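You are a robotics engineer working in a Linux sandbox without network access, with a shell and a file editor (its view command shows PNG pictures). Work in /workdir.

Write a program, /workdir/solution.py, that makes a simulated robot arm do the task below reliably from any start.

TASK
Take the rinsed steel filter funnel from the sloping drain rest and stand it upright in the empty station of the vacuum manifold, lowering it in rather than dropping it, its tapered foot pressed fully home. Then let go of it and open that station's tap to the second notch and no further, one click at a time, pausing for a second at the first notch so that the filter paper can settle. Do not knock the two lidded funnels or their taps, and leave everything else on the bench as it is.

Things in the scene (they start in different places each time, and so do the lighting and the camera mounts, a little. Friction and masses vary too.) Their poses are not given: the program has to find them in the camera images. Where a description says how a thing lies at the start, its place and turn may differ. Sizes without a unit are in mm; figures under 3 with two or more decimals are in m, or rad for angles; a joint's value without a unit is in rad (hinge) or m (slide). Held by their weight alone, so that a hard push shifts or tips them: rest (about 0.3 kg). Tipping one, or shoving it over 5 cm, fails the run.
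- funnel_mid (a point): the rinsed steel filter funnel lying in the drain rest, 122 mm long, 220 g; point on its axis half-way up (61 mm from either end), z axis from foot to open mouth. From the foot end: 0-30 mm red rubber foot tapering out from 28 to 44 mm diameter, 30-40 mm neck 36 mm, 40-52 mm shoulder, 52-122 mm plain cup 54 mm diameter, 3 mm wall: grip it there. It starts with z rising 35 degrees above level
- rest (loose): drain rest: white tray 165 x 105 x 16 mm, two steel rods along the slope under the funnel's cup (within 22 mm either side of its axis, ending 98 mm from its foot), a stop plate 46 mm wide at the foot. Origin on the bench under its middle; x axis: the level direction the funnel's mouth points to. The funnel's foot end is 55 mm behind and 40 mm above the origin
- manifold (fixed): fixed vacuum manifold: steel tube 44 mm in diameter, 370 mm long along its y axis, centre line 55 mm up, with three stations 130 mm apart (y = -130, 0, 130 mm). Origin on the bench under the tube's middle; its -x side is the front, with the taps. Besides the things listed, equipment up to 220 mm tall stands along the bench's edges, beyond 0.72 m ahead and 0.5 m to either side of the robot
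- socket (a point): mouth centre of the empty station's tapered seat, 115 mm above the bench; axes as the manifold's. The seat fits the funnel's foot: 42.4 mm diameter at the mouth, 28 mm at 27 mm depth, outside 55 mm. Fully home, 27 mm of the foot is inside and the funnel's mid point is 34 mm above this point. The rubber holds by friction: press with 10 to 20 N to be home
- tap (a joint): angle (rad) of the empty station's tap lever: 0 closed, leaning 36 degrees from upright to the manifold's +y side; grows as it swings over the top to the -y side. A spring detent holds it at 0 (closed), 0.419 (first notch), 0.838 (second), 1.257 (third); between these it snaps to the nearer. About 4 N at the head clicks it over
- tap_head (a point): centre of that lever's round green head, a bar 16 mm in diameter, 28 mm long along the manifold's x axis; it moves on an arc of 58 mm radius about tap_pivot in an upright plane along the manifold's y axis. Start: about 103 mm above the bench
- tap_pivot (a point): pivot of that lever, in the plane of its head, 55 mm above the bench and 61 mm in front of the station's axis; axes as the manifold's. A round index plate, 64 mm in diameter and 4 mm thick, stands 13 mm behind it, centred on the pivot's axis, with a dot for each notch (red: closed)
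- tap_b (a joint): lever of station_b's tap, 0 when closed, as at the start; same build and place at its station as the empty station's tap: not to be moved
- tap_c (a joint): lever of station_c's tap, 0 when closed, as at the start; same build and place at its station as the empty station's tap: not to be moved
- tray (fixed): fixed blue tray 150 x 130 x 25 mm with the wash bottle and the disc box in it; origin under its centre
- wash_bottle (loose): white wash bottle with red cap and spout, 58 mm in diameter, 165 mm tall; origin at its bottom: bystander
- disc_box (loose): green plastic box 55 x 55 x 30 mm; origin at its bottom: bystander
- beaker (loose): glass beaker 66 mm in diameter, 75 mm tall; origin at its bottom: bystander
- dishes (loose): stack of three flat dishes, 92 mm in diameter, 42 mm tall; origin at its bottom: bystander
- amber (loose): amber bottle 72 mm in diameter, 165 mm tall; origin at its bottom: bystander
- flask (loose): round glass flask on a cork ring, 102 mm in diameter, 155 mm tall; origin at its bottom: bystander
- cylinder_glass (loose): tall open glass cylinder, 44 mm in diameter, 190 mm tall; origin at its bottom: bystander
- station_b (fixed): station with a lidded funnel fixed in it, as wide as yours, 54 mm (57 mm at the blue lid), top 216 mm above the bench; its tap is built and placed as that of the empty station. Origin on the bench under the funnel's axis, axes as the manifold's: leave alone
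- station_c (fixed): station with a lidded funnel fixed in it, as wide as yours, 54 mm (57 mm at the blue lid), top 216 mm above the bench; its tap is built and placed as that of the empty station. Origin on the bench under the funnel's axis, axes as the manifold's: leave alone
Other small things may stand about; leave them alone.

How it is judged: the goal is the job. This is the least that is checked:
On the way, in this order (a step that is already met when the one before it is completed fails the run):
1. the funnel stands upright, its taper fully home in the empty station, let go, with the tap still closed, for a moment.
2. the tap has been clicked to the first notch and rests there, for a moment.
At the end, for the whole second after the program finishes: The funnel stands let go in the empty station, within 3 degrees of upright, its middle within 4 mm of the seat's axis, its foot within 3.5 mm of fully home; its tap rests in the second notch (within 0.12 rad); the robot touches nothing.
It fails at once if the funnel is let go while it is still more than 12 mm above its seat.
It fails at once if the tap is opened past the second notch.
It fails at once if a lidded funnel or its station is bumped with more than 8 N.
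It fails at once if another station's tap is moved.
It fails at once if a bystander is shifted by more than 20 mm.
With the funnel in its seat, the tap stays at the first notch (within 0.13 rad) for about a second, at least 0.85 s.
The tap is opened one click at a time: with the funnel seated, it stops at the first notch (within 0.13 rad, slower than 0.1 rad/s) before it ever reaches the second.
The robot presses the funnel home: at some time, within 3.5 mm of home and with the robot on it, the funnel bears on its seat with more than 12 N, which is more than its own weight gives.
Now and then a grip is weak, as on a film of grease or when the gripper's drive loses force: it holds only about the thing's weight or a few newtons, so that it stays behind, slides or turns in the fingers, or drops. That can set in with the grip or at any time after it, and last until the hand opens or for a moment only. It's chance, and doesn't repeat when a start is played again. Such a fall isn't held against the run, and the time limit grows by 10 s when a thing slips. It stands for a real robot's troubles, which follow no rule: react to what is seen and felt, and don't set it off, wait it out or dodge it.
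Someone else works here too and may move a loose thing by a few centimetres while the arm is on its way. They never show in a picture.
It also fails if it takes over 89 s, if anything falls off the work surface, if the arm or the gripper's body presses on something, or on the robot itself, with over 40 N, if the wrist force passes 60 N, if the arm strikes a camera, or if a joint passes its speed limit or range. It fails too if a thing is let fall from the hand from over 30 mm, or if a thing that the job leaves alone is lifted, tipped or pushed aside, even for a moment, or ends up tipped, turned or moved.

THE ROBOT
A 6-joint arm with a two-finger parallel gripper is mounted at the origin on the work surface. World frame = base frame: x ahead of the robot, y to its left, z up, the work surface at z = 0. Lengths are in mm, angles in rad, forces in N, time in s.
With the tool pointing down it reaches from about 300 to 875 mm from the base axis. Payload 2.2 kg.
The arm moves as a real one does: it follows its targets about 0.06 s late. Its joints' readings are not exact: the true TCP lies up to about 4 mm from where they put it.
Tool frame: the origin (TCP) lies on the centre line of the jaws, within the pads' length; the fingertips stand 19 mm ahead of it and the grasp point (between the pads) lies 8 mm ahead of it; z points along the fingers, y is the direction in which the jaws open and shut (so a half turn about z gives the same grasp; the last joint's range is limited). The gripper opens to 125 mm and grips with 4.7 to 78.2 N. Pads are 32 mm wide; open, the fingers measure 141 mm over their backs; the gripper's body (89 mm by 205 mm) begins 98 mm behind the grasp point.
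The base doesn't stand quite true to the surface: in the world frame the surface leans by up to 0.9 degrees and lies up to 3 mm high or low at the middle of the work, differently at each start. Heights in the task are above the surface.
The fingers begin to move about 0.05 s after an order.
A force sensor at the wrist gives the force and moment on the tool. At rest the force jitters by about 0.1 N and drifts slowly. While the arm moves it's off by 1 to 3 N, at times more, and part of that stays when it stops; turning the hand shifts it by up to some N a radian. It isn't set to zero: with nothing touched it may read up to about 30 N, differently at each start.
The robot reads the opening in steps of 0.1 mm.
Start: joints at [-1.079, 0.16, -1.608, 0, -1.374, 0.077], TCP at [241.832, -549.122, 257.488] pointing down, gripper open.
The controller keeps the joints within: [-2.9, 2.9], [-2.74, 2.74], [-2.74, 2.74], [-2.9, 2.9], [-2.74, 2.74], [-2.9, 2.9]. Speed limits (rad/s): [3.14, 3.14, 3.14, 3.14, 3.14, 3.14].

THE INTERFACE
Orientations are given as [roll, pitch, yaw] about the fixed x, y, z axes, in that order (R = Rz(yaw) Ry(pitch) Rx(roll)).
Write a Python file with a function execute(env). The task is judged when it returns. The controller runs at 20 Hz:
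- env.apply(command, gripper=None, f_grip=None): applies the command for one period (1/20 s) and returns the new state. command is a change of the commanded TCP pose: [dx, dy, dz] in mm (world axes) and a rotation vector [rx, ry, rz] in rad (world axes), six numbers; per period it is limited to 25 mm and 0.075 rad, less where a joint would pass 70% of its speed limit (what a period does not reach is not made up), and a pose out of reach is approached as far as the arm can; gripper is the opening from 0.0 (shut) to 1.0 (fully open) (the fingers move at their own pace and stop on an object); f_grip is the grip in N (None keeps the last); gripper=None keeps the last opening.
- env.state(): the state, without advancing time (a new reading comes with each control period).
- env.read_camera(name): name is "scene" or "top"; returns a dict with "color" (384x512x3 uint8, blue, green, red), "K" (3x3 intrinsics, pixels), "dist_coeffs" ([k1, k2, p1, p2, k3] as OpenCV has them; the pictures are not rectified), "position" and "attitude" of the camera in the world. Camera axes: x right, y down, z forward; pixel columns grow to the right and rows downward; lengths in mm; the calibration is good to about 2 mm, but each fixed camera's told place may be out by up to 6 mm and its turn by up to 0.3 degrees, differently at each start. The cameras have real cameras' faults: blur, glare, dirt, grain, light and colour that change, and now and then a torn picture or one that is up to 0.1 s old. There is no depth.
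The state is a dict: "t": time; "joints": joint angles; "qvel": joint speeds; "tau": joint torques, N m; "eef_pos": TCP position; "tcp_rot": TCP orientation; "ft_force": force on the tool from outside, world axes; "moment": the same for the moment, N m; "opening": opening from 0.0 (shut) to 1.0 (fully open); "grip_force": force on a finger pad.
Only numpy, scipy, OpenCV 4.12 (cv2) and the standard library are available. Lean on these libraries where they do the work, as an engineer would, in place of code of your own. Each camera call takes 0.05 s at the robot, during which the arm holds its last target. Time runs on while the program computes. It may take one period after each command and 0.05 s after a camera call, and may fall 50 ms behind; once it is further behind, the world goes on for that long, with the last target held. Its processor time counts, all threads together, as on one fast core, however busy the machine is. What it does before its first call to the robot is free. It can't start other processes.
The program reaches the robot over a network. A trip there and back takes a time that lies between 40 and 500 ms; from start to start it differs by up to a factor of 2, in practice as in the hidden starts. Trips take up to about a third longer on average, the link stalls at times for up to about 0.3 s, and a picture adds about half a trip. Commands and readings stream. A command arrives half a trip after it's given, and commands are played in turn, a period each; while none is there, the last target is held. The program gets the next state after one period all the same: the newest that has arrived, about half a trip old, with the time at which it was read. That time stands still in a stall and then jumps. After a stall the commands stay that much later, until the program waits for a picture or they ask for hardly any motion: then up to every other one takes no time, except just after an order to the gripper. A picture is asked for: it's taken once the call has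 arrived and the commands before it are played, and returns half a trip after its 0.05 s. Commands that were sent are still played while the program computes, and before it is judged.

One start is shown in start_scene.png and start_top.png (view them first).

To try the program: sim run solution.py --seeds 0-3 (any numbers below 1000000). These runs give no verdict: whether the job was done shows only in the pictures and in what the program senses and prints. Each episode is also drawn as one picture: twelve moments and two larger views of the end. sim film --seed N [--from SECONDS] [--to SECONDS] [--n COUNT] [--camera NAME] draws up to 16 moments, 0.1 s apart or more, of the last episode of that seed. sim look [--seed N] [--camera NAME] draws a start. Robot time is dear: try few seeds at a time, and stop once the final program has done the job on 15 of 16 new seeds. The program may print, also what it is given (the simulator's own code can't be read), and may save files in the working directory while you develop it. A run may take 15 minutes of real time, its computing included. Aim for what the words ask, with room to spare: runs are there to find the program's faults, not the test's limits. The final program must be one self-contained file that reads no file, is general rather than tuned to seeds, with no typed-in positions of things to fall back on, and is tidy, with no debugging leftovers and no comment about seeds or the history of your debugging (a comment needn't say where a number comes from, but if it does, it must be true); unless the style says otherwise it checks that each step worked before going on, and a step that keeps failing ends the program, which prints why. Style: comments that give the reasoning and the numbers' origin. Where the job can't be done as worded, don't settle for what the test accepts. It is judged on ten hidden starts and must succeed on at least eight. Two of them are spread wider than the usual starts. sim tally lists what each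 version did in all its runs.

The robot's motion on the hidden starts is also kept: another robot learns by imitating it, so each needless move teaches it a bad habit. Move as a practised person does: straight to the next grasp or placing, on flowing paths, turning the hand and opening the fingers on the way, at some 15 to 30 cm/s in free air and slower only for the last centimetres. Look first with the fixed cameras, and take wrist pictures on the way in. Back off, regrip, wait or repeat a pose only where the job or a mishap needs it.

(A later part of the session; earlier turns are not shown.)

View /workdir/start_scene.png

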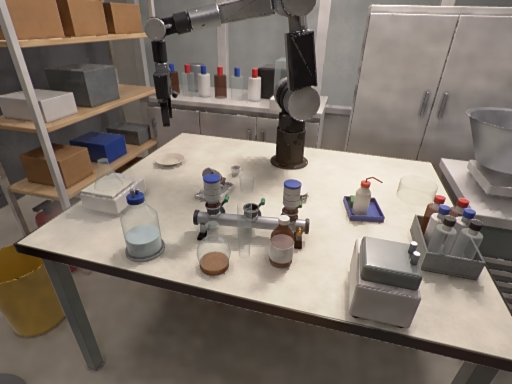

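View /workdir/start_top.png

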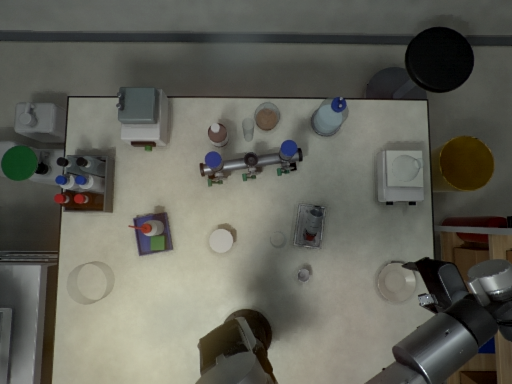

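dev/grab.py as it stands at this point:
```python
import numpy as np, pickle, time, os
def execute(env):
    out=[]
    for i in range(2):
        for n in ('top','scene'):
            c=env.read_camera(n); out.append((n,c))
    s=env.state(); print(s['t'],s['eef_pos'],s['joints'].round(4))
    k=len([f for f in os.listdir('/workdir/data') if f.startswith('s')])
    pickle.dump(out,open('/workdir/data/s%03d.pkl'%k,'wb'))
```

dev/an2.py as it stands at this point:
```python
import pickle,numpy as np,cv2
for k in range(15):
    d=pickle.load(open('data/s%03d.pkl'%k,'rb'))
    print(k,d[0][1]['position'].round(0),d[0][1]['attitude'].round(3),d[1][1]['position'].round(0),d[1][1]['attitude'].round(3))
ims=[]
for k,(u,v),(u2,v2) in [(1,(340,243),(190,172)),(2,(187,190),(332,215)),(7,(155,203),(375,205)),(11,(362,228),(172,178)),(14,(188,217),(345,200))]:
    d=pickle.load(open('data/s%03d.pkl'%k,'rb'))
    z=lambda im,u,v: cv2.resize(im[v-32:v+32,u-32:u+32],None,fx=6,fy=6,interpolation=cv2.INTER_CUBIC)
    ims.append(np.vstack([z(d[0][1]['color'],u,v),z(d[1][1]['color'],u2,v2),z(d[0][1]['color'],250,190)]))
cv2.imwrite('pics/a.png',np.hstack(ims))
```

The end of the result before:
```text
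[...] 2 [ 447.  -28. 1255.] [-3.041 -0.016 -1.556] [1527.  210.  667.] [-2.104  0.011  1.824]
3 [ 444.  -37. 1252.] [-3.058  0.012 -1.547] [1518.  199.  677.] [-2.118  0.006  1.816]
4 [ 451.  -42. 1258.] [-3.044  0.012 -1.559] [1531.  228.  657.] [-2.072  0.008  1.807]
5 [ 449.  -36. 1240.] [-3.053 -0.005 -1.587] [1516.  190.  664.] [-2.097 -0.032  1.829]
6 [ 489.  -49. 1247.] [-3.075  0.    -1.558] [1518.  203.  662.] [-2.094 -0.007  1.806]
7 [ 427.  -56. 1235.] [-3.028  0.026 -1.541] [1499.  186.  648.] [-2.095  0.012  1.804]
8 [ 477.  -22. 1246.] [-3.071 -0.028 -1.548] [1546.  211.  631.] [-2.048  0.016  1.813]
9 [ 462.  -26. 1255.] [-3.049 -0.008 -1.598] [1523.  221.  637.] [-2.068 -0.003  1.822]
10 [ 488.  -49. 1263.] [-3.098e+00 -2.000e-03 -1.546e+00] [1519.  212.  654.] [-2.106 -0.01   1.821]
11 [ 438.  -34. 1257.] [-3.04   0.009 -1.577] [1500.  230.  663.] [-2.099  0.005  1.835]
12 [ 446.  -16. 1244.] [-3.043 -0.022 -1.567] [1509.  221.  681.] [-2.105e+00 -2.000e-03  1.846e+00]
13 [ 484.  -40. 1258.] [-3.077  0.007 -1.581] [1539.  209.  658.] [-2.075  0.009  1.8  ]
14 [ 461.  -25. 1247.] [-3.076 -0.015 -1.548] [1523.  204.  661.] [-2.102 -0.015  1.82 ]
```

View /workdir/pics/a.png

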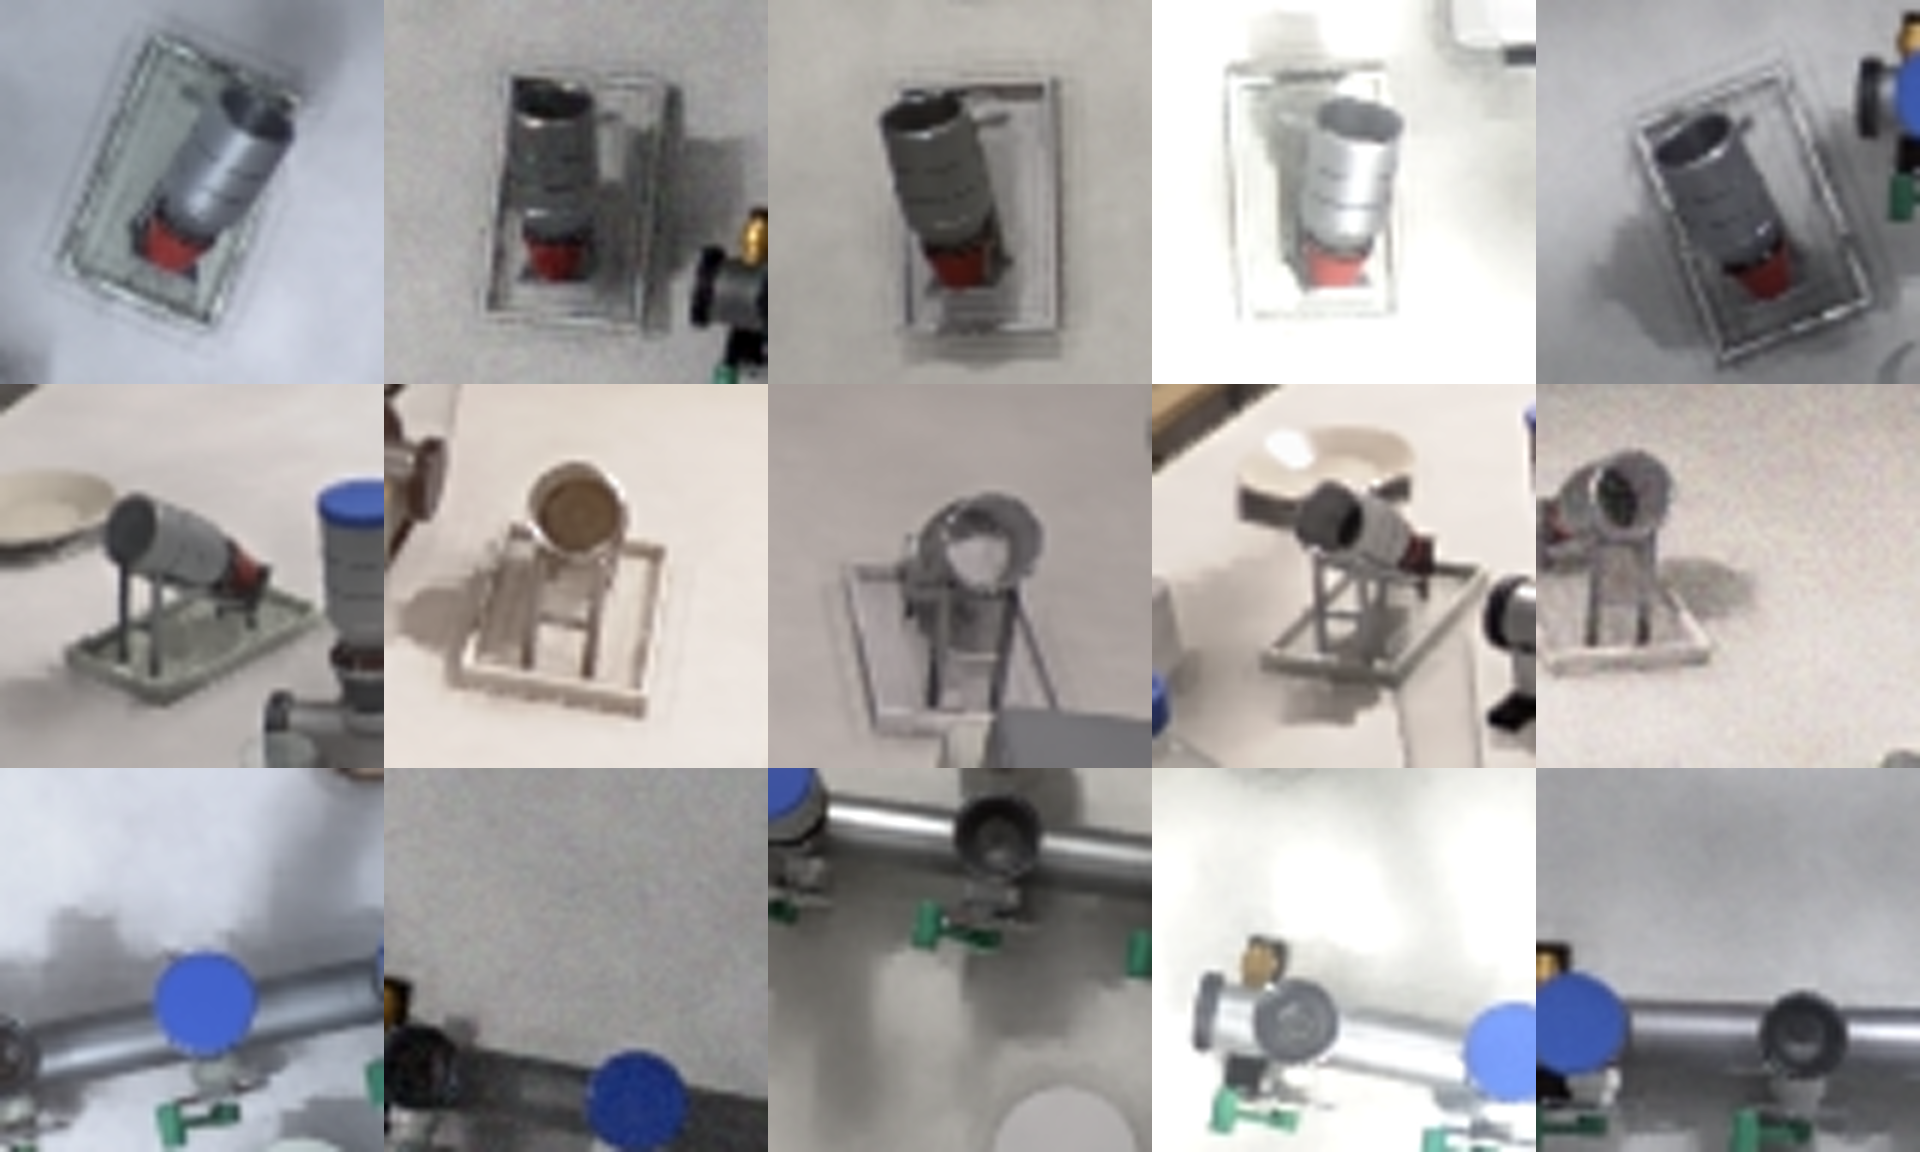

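```bash
cd /workdir; (for s in $(seq 25 140); do f=$(sim look --seed $s --camera top | awk '{print $2}'); mv $f looks/top_$s.png; done) > /dev/null 2>&1
cat > dev/vis.py <<'E'
import itertools
from collections import namedtuple

import cv2
import numpy as np
from scipy.ndimage import maximum_filter
from scipy.optimize import least_squares
from scipy.spatial.transform import Rotation

X, Y, Z = np.eye(3)

# ---------------------------------------------------------------- the things
# Sizes in mm, from the task's description.
FUNNEL_LENGTH = 122.0
CUP_RADIUS = 27.0
FUNNEL_PROFILE = ([0, 30, 30.01, 40, 52, 122], [14, 22, 18, 18, 27, 27])  # along, radius
REST_SLOPE = np.radians(35)
FOOT_ON_REST = np.array([-55.0, 0.0, 40.0])
STATIONS = (-130.0, 0.0, 130.0)
LID_TOP, LID_RADIUS = 216.0, 28.5
SEAT_TOP, SEAT_RADIUS, SEAT_DEPTH = 115.0, 27.5, 27.0
TUBE_HEIGHT, TUBE_RADIUS = 55.0, 22.0
TAP_PIVOT = np.array([-61.0, 0.0, 55.0])  # from the bench under the station's axis
TAP_ARM, TAP_LEAN, TAP_NOTCH, HEAD_RADIUS = 58.0, np.radians(36), 0.419, 8.0


class Failure(Exception):
    """A step that could not be done; the text says why."""


class Pose(namedtuple("Pose", "R p")):
    """A rigid frame: rotation matrix and origin."""

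    def at(self, points):
        return np.asarray(points) @ self.R.T + self.p

    def local(self, points):
        return (np.asarray(points) - self.p) @ self.R

    def moved(self, shift):
        return Pose(self.R, self.p + shift)

    def times(self, other):
        return Pose(self.R @ other.R, self.at(other.p))

    def inverse(self):
        return Pose(self.R.T, -self.p @ self.R)


def turn(axes, angles):
    return Rotation.from_euler(axes, angles).as_matrix()


def unit(v):
    return v / np.linalg.norm(v, axis=-1, keepdims=True)


def heading(v):
    return np.arctan2(v[1], v[0])


def lying(yaw, slope):
    """Axes of a funnel whose mouth (z) points to `yaw` and rises by `slope`; y is level."""
    return turn("yz", [np.pi / 2 - slope, yaw])


def tap_head(angle):
    """Centre of a tap's head in its station's frame."""
    lean = TAP_LEAN - angle
    return TAP_PIVOT + TAP_ARM * np.array([0.0, np.sin(lean), np.cos(lean)])


# -------------------------------------------------------------------- vision
GREY, RED, GREEN, BLUE = range(4)


class View:
    """One rectified picture, split into brightness and three colour maps."""

    def __init__(self, shot, shift):
        self.K = np.asarray(shot["K"], float)
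        self.pose = Pose(turn("xyz", shot["attitude"]), np.asarray(shot["position"], float))
        self.shift = np.array(shift, float)  # pixels; makes up for the error of the told pose
        image = cv2.undistort(shot["color"], self.K, np.asarray(shot["dist_coeffs"]))
        image = image.astype(np.float32)
        # The middle of both pictures is mostly neutral bench, which gives the white balance.
        white = np.median(image[130:300:4, 130:380:4].reshape(-1, 3), axis=0)
        b, g, r = cv2.split(image * (170 / white).astype(np.float32))
        level = (b + g + r) / 3 + 60
        self.maps = [np.log(level), (r - np.maximum(g, b) - abs(g - b) / 2) / level,
                     (g - (2 * r + b) / 3) / level, (b - (r + g) / 2) / level]
        self.slopes = [cv2.merge(np.gradient(cv2.GaussianBlur(m, (0, 0), 0.6))[::-1])
                       for m in self.maps]

    def project(self, points):
        c = self.pose.local(points)
        return c[..., :2] / c[..., 2:] * self.K.diagonal()[:2] + self.K[:2, 2] + self.shift

    def on_level(self, pixel, height):
        """The point at `height` that is seen at `pixel`."""
        ray = self.pose.R @ np.linalg.solve(self.K, np.r_[pixel - self.shift, 1])
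        return self.pose.p + ray * (height - self.pose.p[2]) / ray[2]

    def colour(self, channel, points):
        return sample(self.maps[channel], self.project(points).reshape(1, -1, 2)).mean()

    def spots(self, channel, radius, count):
        """The strongest spots of a colour, about `radius` pixels large: (pixel, strength)."""
        m = np.maximum(self.maps[channel], 0)
        spot = cv2.GaussianBlur(m, (0, 0), radius * 0.55) - cv2.GaussianBlur(m, (0, 0), radius)
        rows, cols = np.nonzero((spot == maximum_filter(spot, 2 * int(radius) + 1)) & (spot > 0.01))
        found = [(np.array([u, v], float), spot[v, u]) for v, u in zip(rows, cols)]
        found = [f for f in found if in_reach(self.on_level(f[0], 100))]
        return sorted(found, key=lambda f: -f[1])[:count]

    def edges(self, outline, pose, offsets):
        """Evidence (0..1) for each outline point's edge, at pixel offsets from where `pose`
        puts it. `offsets` is a function of the normals. Also gives the pixels and normals."""
        pixels = self.project(pose.at(outline.points))
        along = unit(self.project(pose.at(outline.points + outline.tangents)) - pixels)
        normals = along[:, ::-1] * [1, -1]
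        outward = pixels - self.project(pose.at(outline.inside))
        normals *= np.where(np.sum(normals * outward, 1) < 0, -1, 1)[:, None]
        probes = pixels[:, None] + offsets(normals)
        drop = np.zeros(probes.shape[:2])
        for channel in np.unique(outline.channels):
            pick = outline.channels == channel
            slope = np.einsum("ijk,ik->ij", sample(self.slopes[channel], probes[pick]), normals[pick])
            # Steel may be lighter or darker than what is behind it; a colour always fades outward.
            drop[pick] = abs(slope) if channel == GREY else np.maximum(-slope, 0)
        return drop / (drop + 0.06), pixels, normals


def sample(image, pixels):
    return cv2.remap(image, pixels.astype(np.float32), None, cv2.INTER_CUBIC)


def in_reach(point):
    return point[0] > 100 and abs(point[1]) < 560 and 230 < np.hypot(*point[:2]) < 900


# Edge points of a thing in its own frame, each with its direction, a point on the inner
# side of the edge and the map in which the edge shows.
Outline = namedtuple("Outline", "points tangents inside channels")


def edge(points, tangents, inside, channel):
    return Outline(points, np.broadcast_to(tangents, points.shape),
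                   np.broadcast_to(inside, points.shape), np.full(len(points), channel))


def line(a, b, count, inside, channel):
    return edge(np.linspace(a, b, count), unit(np.subtract(b, a)), inside, channel)


def arc(centre, radius, middle, span, count, inside, channel):
    """Part of a circle about z that reaches `span` to either side of the direction `middle`."""
    a = middle + span * (np.arange(count) * 2 + 1 - count) / count
    spokes = np.c_[np.cos(a), np.sin(a), 0 * a]
    return edge(centre + radius * spokes, np.cross(Z, spokes), inside, channel)


def flanks(a, b, radii, eye, count, channel):
    """The two sides of the cone from a to b as seen from `eye`."""
    side = unit(np.cross(b - a, eye - a))
    return [line(a + s * radii[0] * side, b + s * radii[1] * side, count, (a + b) / 2, channel)
            for s in (-1, 1)]


def join(parts):
    return Outline(*map(np.concatenate, zip(*parts)))


def only(outline, keep):
    return Outline(*(field[keep] for field in outline))


def hidden(points, eye, solid, depths):
    """Which points have `solid` (a test on points) between them and the eye."""
    return solid(points[:, None] + unit(eye - points)[:, None] * depths[:, None]).any(1)


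def in_funnel(points):
    radius = np.interp(points[..., 2], *FUNNEL_PROFILE, left=0, right=0)
    return np.hypot(points[..., 0], points[..., 1]) < radius - 1


def funnel_outline(eye):
    """The funnel in its own frame (origin at the foot's end, z to the mouth)."""
    near = heading(eye)
    outline = join([
        arc(FUNNEL_LENGTH * Z, CUP_RADIUS, near, np.pi, 28, 100 * Z, GREY),
        *flanks(54 * Z, 118 * Z, (CUP_RADIUS, CUP_RADIUS), eye, 12, GREY),
        *flanks(3 * Z, 27 * Z, (14.8, 21.2), eye, 6, RED),
        arc(0 * Z, 14, near + (0 if eye[2] > 0 else np.pi), 1.2, 8, 15 * Z, RED)])
    return only(outline, ~hidden(outline.points, eye, in_funnel, np.arange(4.0, 130, 6)))


def manifold_outline(eye, empty):
    parts = []
    for y in STATIONS:
        base = y * Y
        if y == empty:
            top = base + SEAT_TOP * Z
            parts.append(arc(top, SEAT_RADIUS, 0, np.pi, 28, top, GREY))
        else:
            # On the camera's side the blue reaches down over the lid's edge: use the far half.
            top = base + LID_TOP * Z
            parts.append(arc(top, LID_RADIUS, 0, np.pi, 32, top, BLUE))
        head = base + tap_head(0)
        if eye[2] > 900:
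            parts += flanks(head - 10 * X, head + 10 * X, (HEAD_RADIUS,) * 2, eye, 4, GREEN)
            parts += [line(head + s * 14 * X - 4 * Y, head + s * 14 * X + 4 * Y, 3, head, GREEN)
                      for s in (-1, 1)]
    for y in (-65, 65):
        middle = y * Y + TUBE_HEIGHT * Z
        parts += flanks(middle - 25 * Y, middle + 25 * Y, (TUBE_RADIUS,) * 2, eye, 5, GREY)
    return join(parts)


def fit(views, outlines, pose, spread, shift_spread, pivot=(0, 0, 0)):
    """Move `pose` until the outlines lie on edges in all views.

    `spread` is how far the pose is expected to be off (mm along, rad about its own axes,
    turning about `pivot`) and `shift_spread` how far each picture is (pixels).
    Returns the pose, the pictures' further shifts and each view's mean edge evidence."""
    scale = np.r_[spread, np.full(2 * len(views), shift_spread)]
    steps = np.arange(-4, 4.01, 0.2)

    def unpack(x):
        x = x * scale
        R = Rotation.from_rotvec(x[3:6]).as_matrix()
        return pose.times(Pose(R, x[:3] + pivot - R @ pivot)), x[6:].reshape(-1, 2)

    def misses(x, matches):
        moved, shifts = unpack(x)
        return np.concatenate([x] + [
            weight * np.sum((view.project(moved.at(outline.points)) + shift - target) * normals, 1)
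            for view, outline, shift, (target, normals, weight)
            in zip(views, outlines, shifts, matches)])

    x = np.zeros(len(scale))
    for window in (2.5, 2.0, 1.5, 1.2, 1.0, 1.0):  # pixels; narrows as the fit settles
        moved, shifts = unpack(x)
        matches, support = [], []
        for view, outline, shift in zip(views, outlines, shifts):
            evidence, pixels, normals = view.edges(
                outline, moved, lambda n: shift + n[:, None] * steps[:, None])
            peaks = evidence * (evidence == maximum_filter(evidence, (1, 3)))
            peaks[:, [0, -1]] = 0
            peaks *= np.exp(-0.5 * (steps / window) ** 2)
            offset = steps[peaks.argmax(1)]
            weight = 2.5 * peaks.max(1) / np.hypot(1, 2 * offset / window)
            matches.append((pixels + shift + normals * offset[:, None], normals, weight))
            support.append(evidence[:, len(steps) // 2].mean())
        x = least_squares(misses, x, args=(matches,), max_nfev=2).x
    return *unpack(x), support


def find_manifold(views):
    """The manifold's pose and the y of its empty station. Also aligns the views."""
    top = views[0]
    lids = [(top.on_level(pixel, LID_TOP), strength) for pixel, strength in top.spots(BLUE, 9, 8)]
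    guesses = []
    for (a, strength_a), (b, strength_b) in itertools.permutations(lids, 2):
        for ya, yb in itertools.combinations(STATIONS, 2):
            if abs(np.linalg.norm(b - a) - (yb - ya)) > 14:
                continue
            R = turn("z", heading(b - a) - np.pi / 2)
            pose = Pose(R, (a + b) / 2 - R @ [0, (ya + yb) / 2, LID_TOP])
            empty = sum(STATIONS) - ya - yb
            outline = manifold_outline(pose.local(top.pose.p), empty)
            evidence = top.edges(outline, pose, lambda n: pixel_grid(1))[0]
            guesses.append((evidence.mean(0).max(), pose, empty))
    if not guesses:
        return None
    _, pose, empty = max(guesses, key=lambda g: g[0])
    outlines = [manifold_outline(pose.local(v.pose.p), empty) for v in views]
    pose, shifts, support = fit(views, outlines, pose, [15, 15, 2.5, 0.007, 0.007, 0.05], 1.2)
    for view, shift in zip(views, shifts):
        view.shift += shift
    return pose, empty, support, sorted([round(g[0],2) for g in guesses])[::-1]


def pixel_grid(reach, step=1.0):
    steps = np.arange(-reach, reach + 0.01, step)
    return np.stack(np.meshgrid(steps, steps), -1).reshape(-1, 2)


def find_on_rest(views):
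    top = views[0]
    grid = pixel_grid(2)
    guesses = []
    for k,(pixel, strength) in enumerate(top.spots(RED, 5, 4)):
        centre = top.on_level(pixel, 52)
        for yaw in np.radians(np.arange(-180, 180, 6)):
            R = lying(yaw, REST_SLOPE)
            pose = Pose(R, centre - 15 * R[:, 2])
            pose.p[2] = FOOT_ON_REST[2]
            score = top.edges(funnel_outline(pose.local(top.pose.p)), pose, lambda n: grid)[0].mean(0)
            shifted = top.on_level(top.project(pose.p) + grid[score.argmax()], pose.p[2])
            guesses.append((score.max(), Pose(R, shifted),k,yaw))
    best = max(guesses, key=lambda g: g[0])
    other = max([g[0] for g in guesses if g[2]!=best[2] or abs(g[3]-best[3])>0.4])
    pose = best[1]
    level = Pose(turn("z", heading(pose.R[:, 2])), pose.p)
    inner = level.inverse().times(pose)
    outlines = []
    for v in views:
        o = funnel_outline(pose.local(v.pose.p))
        outlines.append(Outline(inner.at(o.points), o.tangents @ inner.R.T, inner.at(o.inside), o.channels))
    level, shifts, support = fit(views, outlines, level, [8, 8, 3, 0.005, 0.008, 0.1], 0.5)
    return level.times(inner), support, best[0], other,shifts
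E
cat > dev/t1.py <<'E'
import sys,pickle,time; sys.path.insert(0,'dev')
from vis import *
np.set_printoptions(suppress=True,linewidth=200,precision=2)
def draw(shot,view,items,c,h=32,f=5):
    im=cv2.undistort(shot['color'],shot['K'],shot['dist_coeffs']); u,v=view.project(c).round().astype(int)
    im=cv2.resize(im[v-h:v+h,u-h:u+h],None,fx=f,fy=f,interpolation=cv2.INTER_CUBIC)
    for pose,o in items:
        for q in view.project(pose.at(o.points)): cv2.circle(im,tuple(((q-[u-h,v-h]+.5)*f-.5).round().astype(int).tolist()),1,(0,255,255),-1)
    return im
if __name__=='__main__':
  ims=[];ms=[]
  for k in range(15):
    d=pickle.load(open('data/s%03d.pkl'%k,'rb'))
    for j in (0,2):
        t0=time.time();sh=[d[j][1],d[j+1][1]]
        vs=[View(s,(0,0)) for s in sh];t1=time.time()
        M,e,sup,g=find_manifold(vs);t2=time.time()
        F,fs,b,o,shf=find_on_rest(vs);t3=time.time()
        print(k,M.at([0,e,115]),e,np.degrees(Rotation.from_matrix(M.R).as_euler('xyz')),vs[0].shift,vs[1].shift,np.array(sup),g[:2],'|',F.at(88*Z),np.degrees(heading(F.R[:,2])).round(1),np.array(fs),round(b,2),round(o,2),np.diff([t0,t1,t2,t3]))
    ims.append(np.vstack([draw(s,v,[(F,funnel_outline(F.local(v.pose.p)))],F.at(60*Z),24) for s,v in zip(sh,vs)]))
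    ms.append(np.vstack([draw(s,v,[(M,manifold_outline(M.local(v.pose.p),e))],M.at(130*Z),60,4)[80:400] for s,v in zip(sh,vs)]))
  ims.append(ims[0]*0)
  cv2.imwrite('pics/a.png',np.vstack([np.hstack(ims[:8]),np.hstack(ims[8:])]))
  cv2.imwrite('pics/b.png',np.vstack([np.hstack(ms[:4]),np.hstack(ms[8:12])]))
E
OMP_NUM_THREADS=1 python3 dev/t1.py
```

View /workdir/pics/a.png

View /workdir/pics/b.png

```text
0 [644.57 -85.62 114.7 ] 0.0 [  0.42  -0.32 -11.18] [ 0.13 -0.47] [ 0.09 -1.42] [0.57 0.68] [np.float64(0.56), np.float64(0.46)] | [ 333.15 -280.7    89.68] 63.1 [0.63 0.3 ] 0.63 0.55 [0.02 0.04 0.17]
0 [643.98 -85.49 114.6 ] 0.0 [  0.48  -0.3  -11.14] [ 0.16 -0.65] [ 0.05 -1.35] [0.57 0.68] [np.float64(0.56), np.float64(0.46)] | [ 332.1  -279.87   88.72] 63.3 [0.63 0.3 ] 0.63 0.55 [0.02 0.04 0.17]
1 [508.69 105.16 112.27] 130.0 [ 0.19  0.33 10.4 ] [-0.05  0.19] [0.19 0.77] [0.63 0.48] [np.float64(0.62), np.float64(0.49)] | [572.18 284.09  92.2 ] 150.1 [0.61 0.13] 0.61 0.6 [0.01 0.04 0.18]
1 [508.56 105.21 112.24] 130.0 [ 0.21  0.32 10.4 ] [-0.05  0.16] [0.17 0.76] [0.63 0.48] [np.float64(0.62), np.float64(0.49)] | [571.94 284.07  92.2 ] 150.3 [0.61 0.13] 0.61 0.6 [0.01 0.04 0.17]
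2 [500.7   67.76 113.76] 130.0 [ 0.68  0.05 -9.62] [ 0.33 -0.5 ] [0.94 1.23] [0.65 0.65] [np.float64(0.64), np.float64(0.53)] | [596.   223.79  89.61] -5.1 [0.66 0.62] 0.67 0.64 [0.01 0.03 0.15]
2 [501.02  67.66 113.36] 130.0 [ 0.73  0.04 -9.64] [ 0.39 -0.5 ] [0.88 1.05] [0.64 0.65] [np.float64(0.63), np.float64(0.53)] | [596.15 224.03  89.26] -4.7 [0.67 0.62] 0.69 0.63 [0.01 0.04 0.15]
3 [ 645.81 -256.54  111.93] -130.0 [-0.56 -0.49  1.71] [ 0.36 -1.43] [0.08 1.07] [0.63 0.69] [np.float64(0.62), np.float64(0.49)] | [ 573.57 -411.08   88.48] 16.6 [0.64 0.48] 0.63 0.53 [0.01 0.05 0.15]
3 [ 645.71 -256.49  112.02] -130.0 [-0.56 -0.51  1.7 ] [ 0.38 -1.43] [0.05 1.11] [0.63 0.69] [np.float64(0.62), np.float64(0.49)] | [ 573.72 -410.76   88.51] 16.7 [0.64 0.47] 0.63 0.53 [0.01 0.05 0.16]
4 [640.16 -62.2  112.17] 0.0 [-0.18  0.29 -9.95] [0.09 0.38] [-0.21 -0.68] [0.66 0.53] [np.float64(0.64), np.float64(0.53)] | [ 357.61 -419.92   90.92] -19.3 [0.62 0.66] 0.61 0.54 [0.01 0.03 0.16]
4 [640.44 -62.09 112.08] 0.0 [-0.19  0.29 -9.93] [0.11 0.45] [-0.25 -0.73] [0.66 0.53] [np.float64(0.64), np.float64(0.53)] | [ 357.88 -419.71   90.71] -19.1 [0.62 0.65] 0.61 0.55 [0.01 0.03 0.16]
5 [640.41 -88.07 110.02] -130.0 [ 0.36  0.39 -5.13] [-0.62 -1.39] [-0.13  0.33] [0.6  0.71] [np.float64(0.6), np.float64(0.48)] | [ 395.41 -332.02   91.59] 70.0 [0.57 0.37] 0.57 0.56 [0.01 0.04 0.17]
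5 [641.03 -87.79 110.01] -130.0 [ 0.47  0.39 -5.09] [-0.56 -1.23] [-0.16  0.37] [0.6  0.72] [np.float64(0.6), np.float64(0.48)] | [ 396.14 -331.17   87.5 ] 72.2 [0.57 0.37] 0.57 0.56 [0.01 0.04 0.17]
6 [597.93 -52.7  111.13] -130.0 [ 0.08  0.57 -2.81] [-0.07  0.15] [0.08 0.25] [0.68 0.48] [np.float64(0.66), np.float64(0.52)] | [475.63 358.26  89.91] -3.1 [0.63 0.73] 0.62 0.57 [0.01 0.05 0.18]
6 [598.06 -52.76 111.08] -130.0 [ 0.11  0.49 -2.76] [-0.04  0.15] [0.14 0.21] [0.67 0.48] [np.float64(0.66), np.float64(0.53)] | [475.84 358.2   89.87] -3.4 [0.63 0.73] 0.62 0.57 [0.01 0.05 0.18]
7 [637.22 -25.39 112.39] 0.0 [ 0.26  0.99 -6.14] [0.43 0.63] [ 0.48 -0.82] [0.62 0.62] [np.float64(0.64), np.float64(0.49)] | [527.94 362.35  94.51] 5.5 [0.7  0.61] 0.7 0.6 [0.02 0.03 0.17]
7 [637.02 -25.36 112.35] 0.0 [ 0.26  0.95 -6.12] [0.44 0.53] [ 0.46 -0.78] [0.62 0.62] [np.float64(0.64), np.float64(0.49)] | [527.59 362.47  94.46] 5.5 [0.7  0.61] 0.7 0.6 [0.01 0.04 0.17]
8 [700.29  82.15 112.42] 0.0 [-0.25 -0.16  6.4 ] [-0.2  -0.41] [-0.09  0.45] [0.67 0.43] [np.float64(0.66), np.float64(0.52)] | [474.21 165.04  89.56] -87.7 [0.65 0.26] 0.65 0.6 [0.01 0.05 0.17]
8 [700.6  82.5 112.5] 0.0 [-0.22 -0.19  6.43] [-0.1  -0.32] [-0.13  0.31] [0.67 0.42] [np.float64(0.66), np.float64(0.52)] | [474.63 165.72  89.33] -88.6 [0.65 0.26] 0.65 0.6 [0.01 0.05 0.17]
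9 [587.97 -85.12 111.87] -130.0 [-0.01  0.25  6.36] [ 0.27 -0.46] [0.35 0.28] [0.61 0.66] [np.float64(0.61), np.float64(0.48)] | [ 512.06 -277.48   88.92] 18.3 [0.59 0.58] 0.58 0.51 [0.01 0.04 0.17]
9 [588.05 -84.99 111.68] -130.0 [-0.01  0.35  6.46] [ 0.29 -0.5 ] [0.49 0.25] [0.61 0.66] [np.float64(0.61), np.float64(0.48)] | [ 511.94 -277.62   88.77] 18.4 [0.6  0.58] 0.59 0.51 [0.01 0.05 0.16]
10 [593.65 116.2  112.56] 130.0 [ 0.28  0.51 -8.11] [ 0.59 -0.34] [1.05 0.49] [0.66 0.68] [np.float64(0.65), np.float64(0.54)] | [472.4  280.13  90.31] -7.0 [0.62 0.76] 0.62 0.56 [0.01 0.05 0.18]
10 [593.93 116.22 112.52] 130.0 [ 0.31  0.53 -8.15] [ 0.59 -0.3 ] [1.07 0.44] [0.66 0.68] [np.float64(0.65), np.float64(0.53)] | [472.72 280.17  90.37] -6.8 [0.63 0.76] 0.62 0.55 [0.02 0.06 0.17]
11 [525.18  22.76 111.63] 130.0 [ -0.28   0.01 -11.04] [ 0.01 -0.03] [-0.14  0.85] [0.58 0.54] [np.float64(0.56), np.float64(0.44)] | [ 438.72 -428.16   88.29] -0.3 [0.53 0.63] 0.52 0.46 [0.01 0.04 0.16]
11 [527.32  22.5  111.68] 130.0 [ -0.26   0.11 -11.27] [-0.15  0.36] [-0.43  0.91] [0.53 0.59] [np.float64(0.5), np.float64(0.39)] | [389.74 254.75  88.19] -166.3 [0.47 0.25] 0.47 0.46 [0.01 0.04 0.16]
12 [625.34  57.72 110.26] 0.0 [-0.34 -0.37 -7.57] [-0.25 -1.04] [-0.11  1.31] [0.64 0.63] [np.float64(0.63), np.float64(0.51)] | [534.31 328.06  90.17] 21.6 [0.62 0.45] 0.61 0.59 [0.01 0.05 0.16]
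12 [625.37  57.66 110.25] 0.0 [-0.34 -0.37 -7.56] [-0.29 -1.02] [-0.07  1.29] [0.64 0.63] [np.float64(0.63), np.float64(0.51)] | [534.36 327.9   89.84] 21.7 [0.62 0.46] 0.61 0.59 [0.01 0.05 0.17]
13 [539.1   92.53 113.  ] 0.0 [ 0.07  0.26 -5.55] [-0.24 -0.11] [0.28 0.21] [0.61 0.67] [np.float64(0.6), np.float64(0.5)] | [ 625.1  -216.03   90.65] 30.6 [0.6  0.63] 0.6 0.57 [0.02 0.06 0.17]
13 [539.11  92.89 113.22] 0.0 [ 0.06  0.24 -5.55] [-0.15 -0.13] [0.15 0.28] [0.61 0.67] [np.float64(0.61), np.float64(0.5)] | [ 625.85 -215.19   90.62] 31.6 [0.59 0.64] 0.6 0.57 [0.01 0.05 0.17]
14 [497.14 -69.92 112.94] 0.0 [ 0.3  -0.25 -0.57] [-0.03 -0.29] [-0.2   0.91] [0.62 0.61] [np.float64(0.62), np.float64(0.49)] | [446.79 211.14  89.83] 24.7 [0.62 0.51] 0.63 0.57 [0.01 0.04 0.17]
14 [496.35 -70.31 112.76] 0.0 [ 0.28 -0.21 -0.58] [-0.13 -0.49] [-0.31  0.96] [0.62 0.62] [np.float64(0.62), np.float64(0.49)] | [445.91 210.83  89.54] 25.1 [0.62 0.54] 0.63 0.57 [0.02 0.05 0.18]
```

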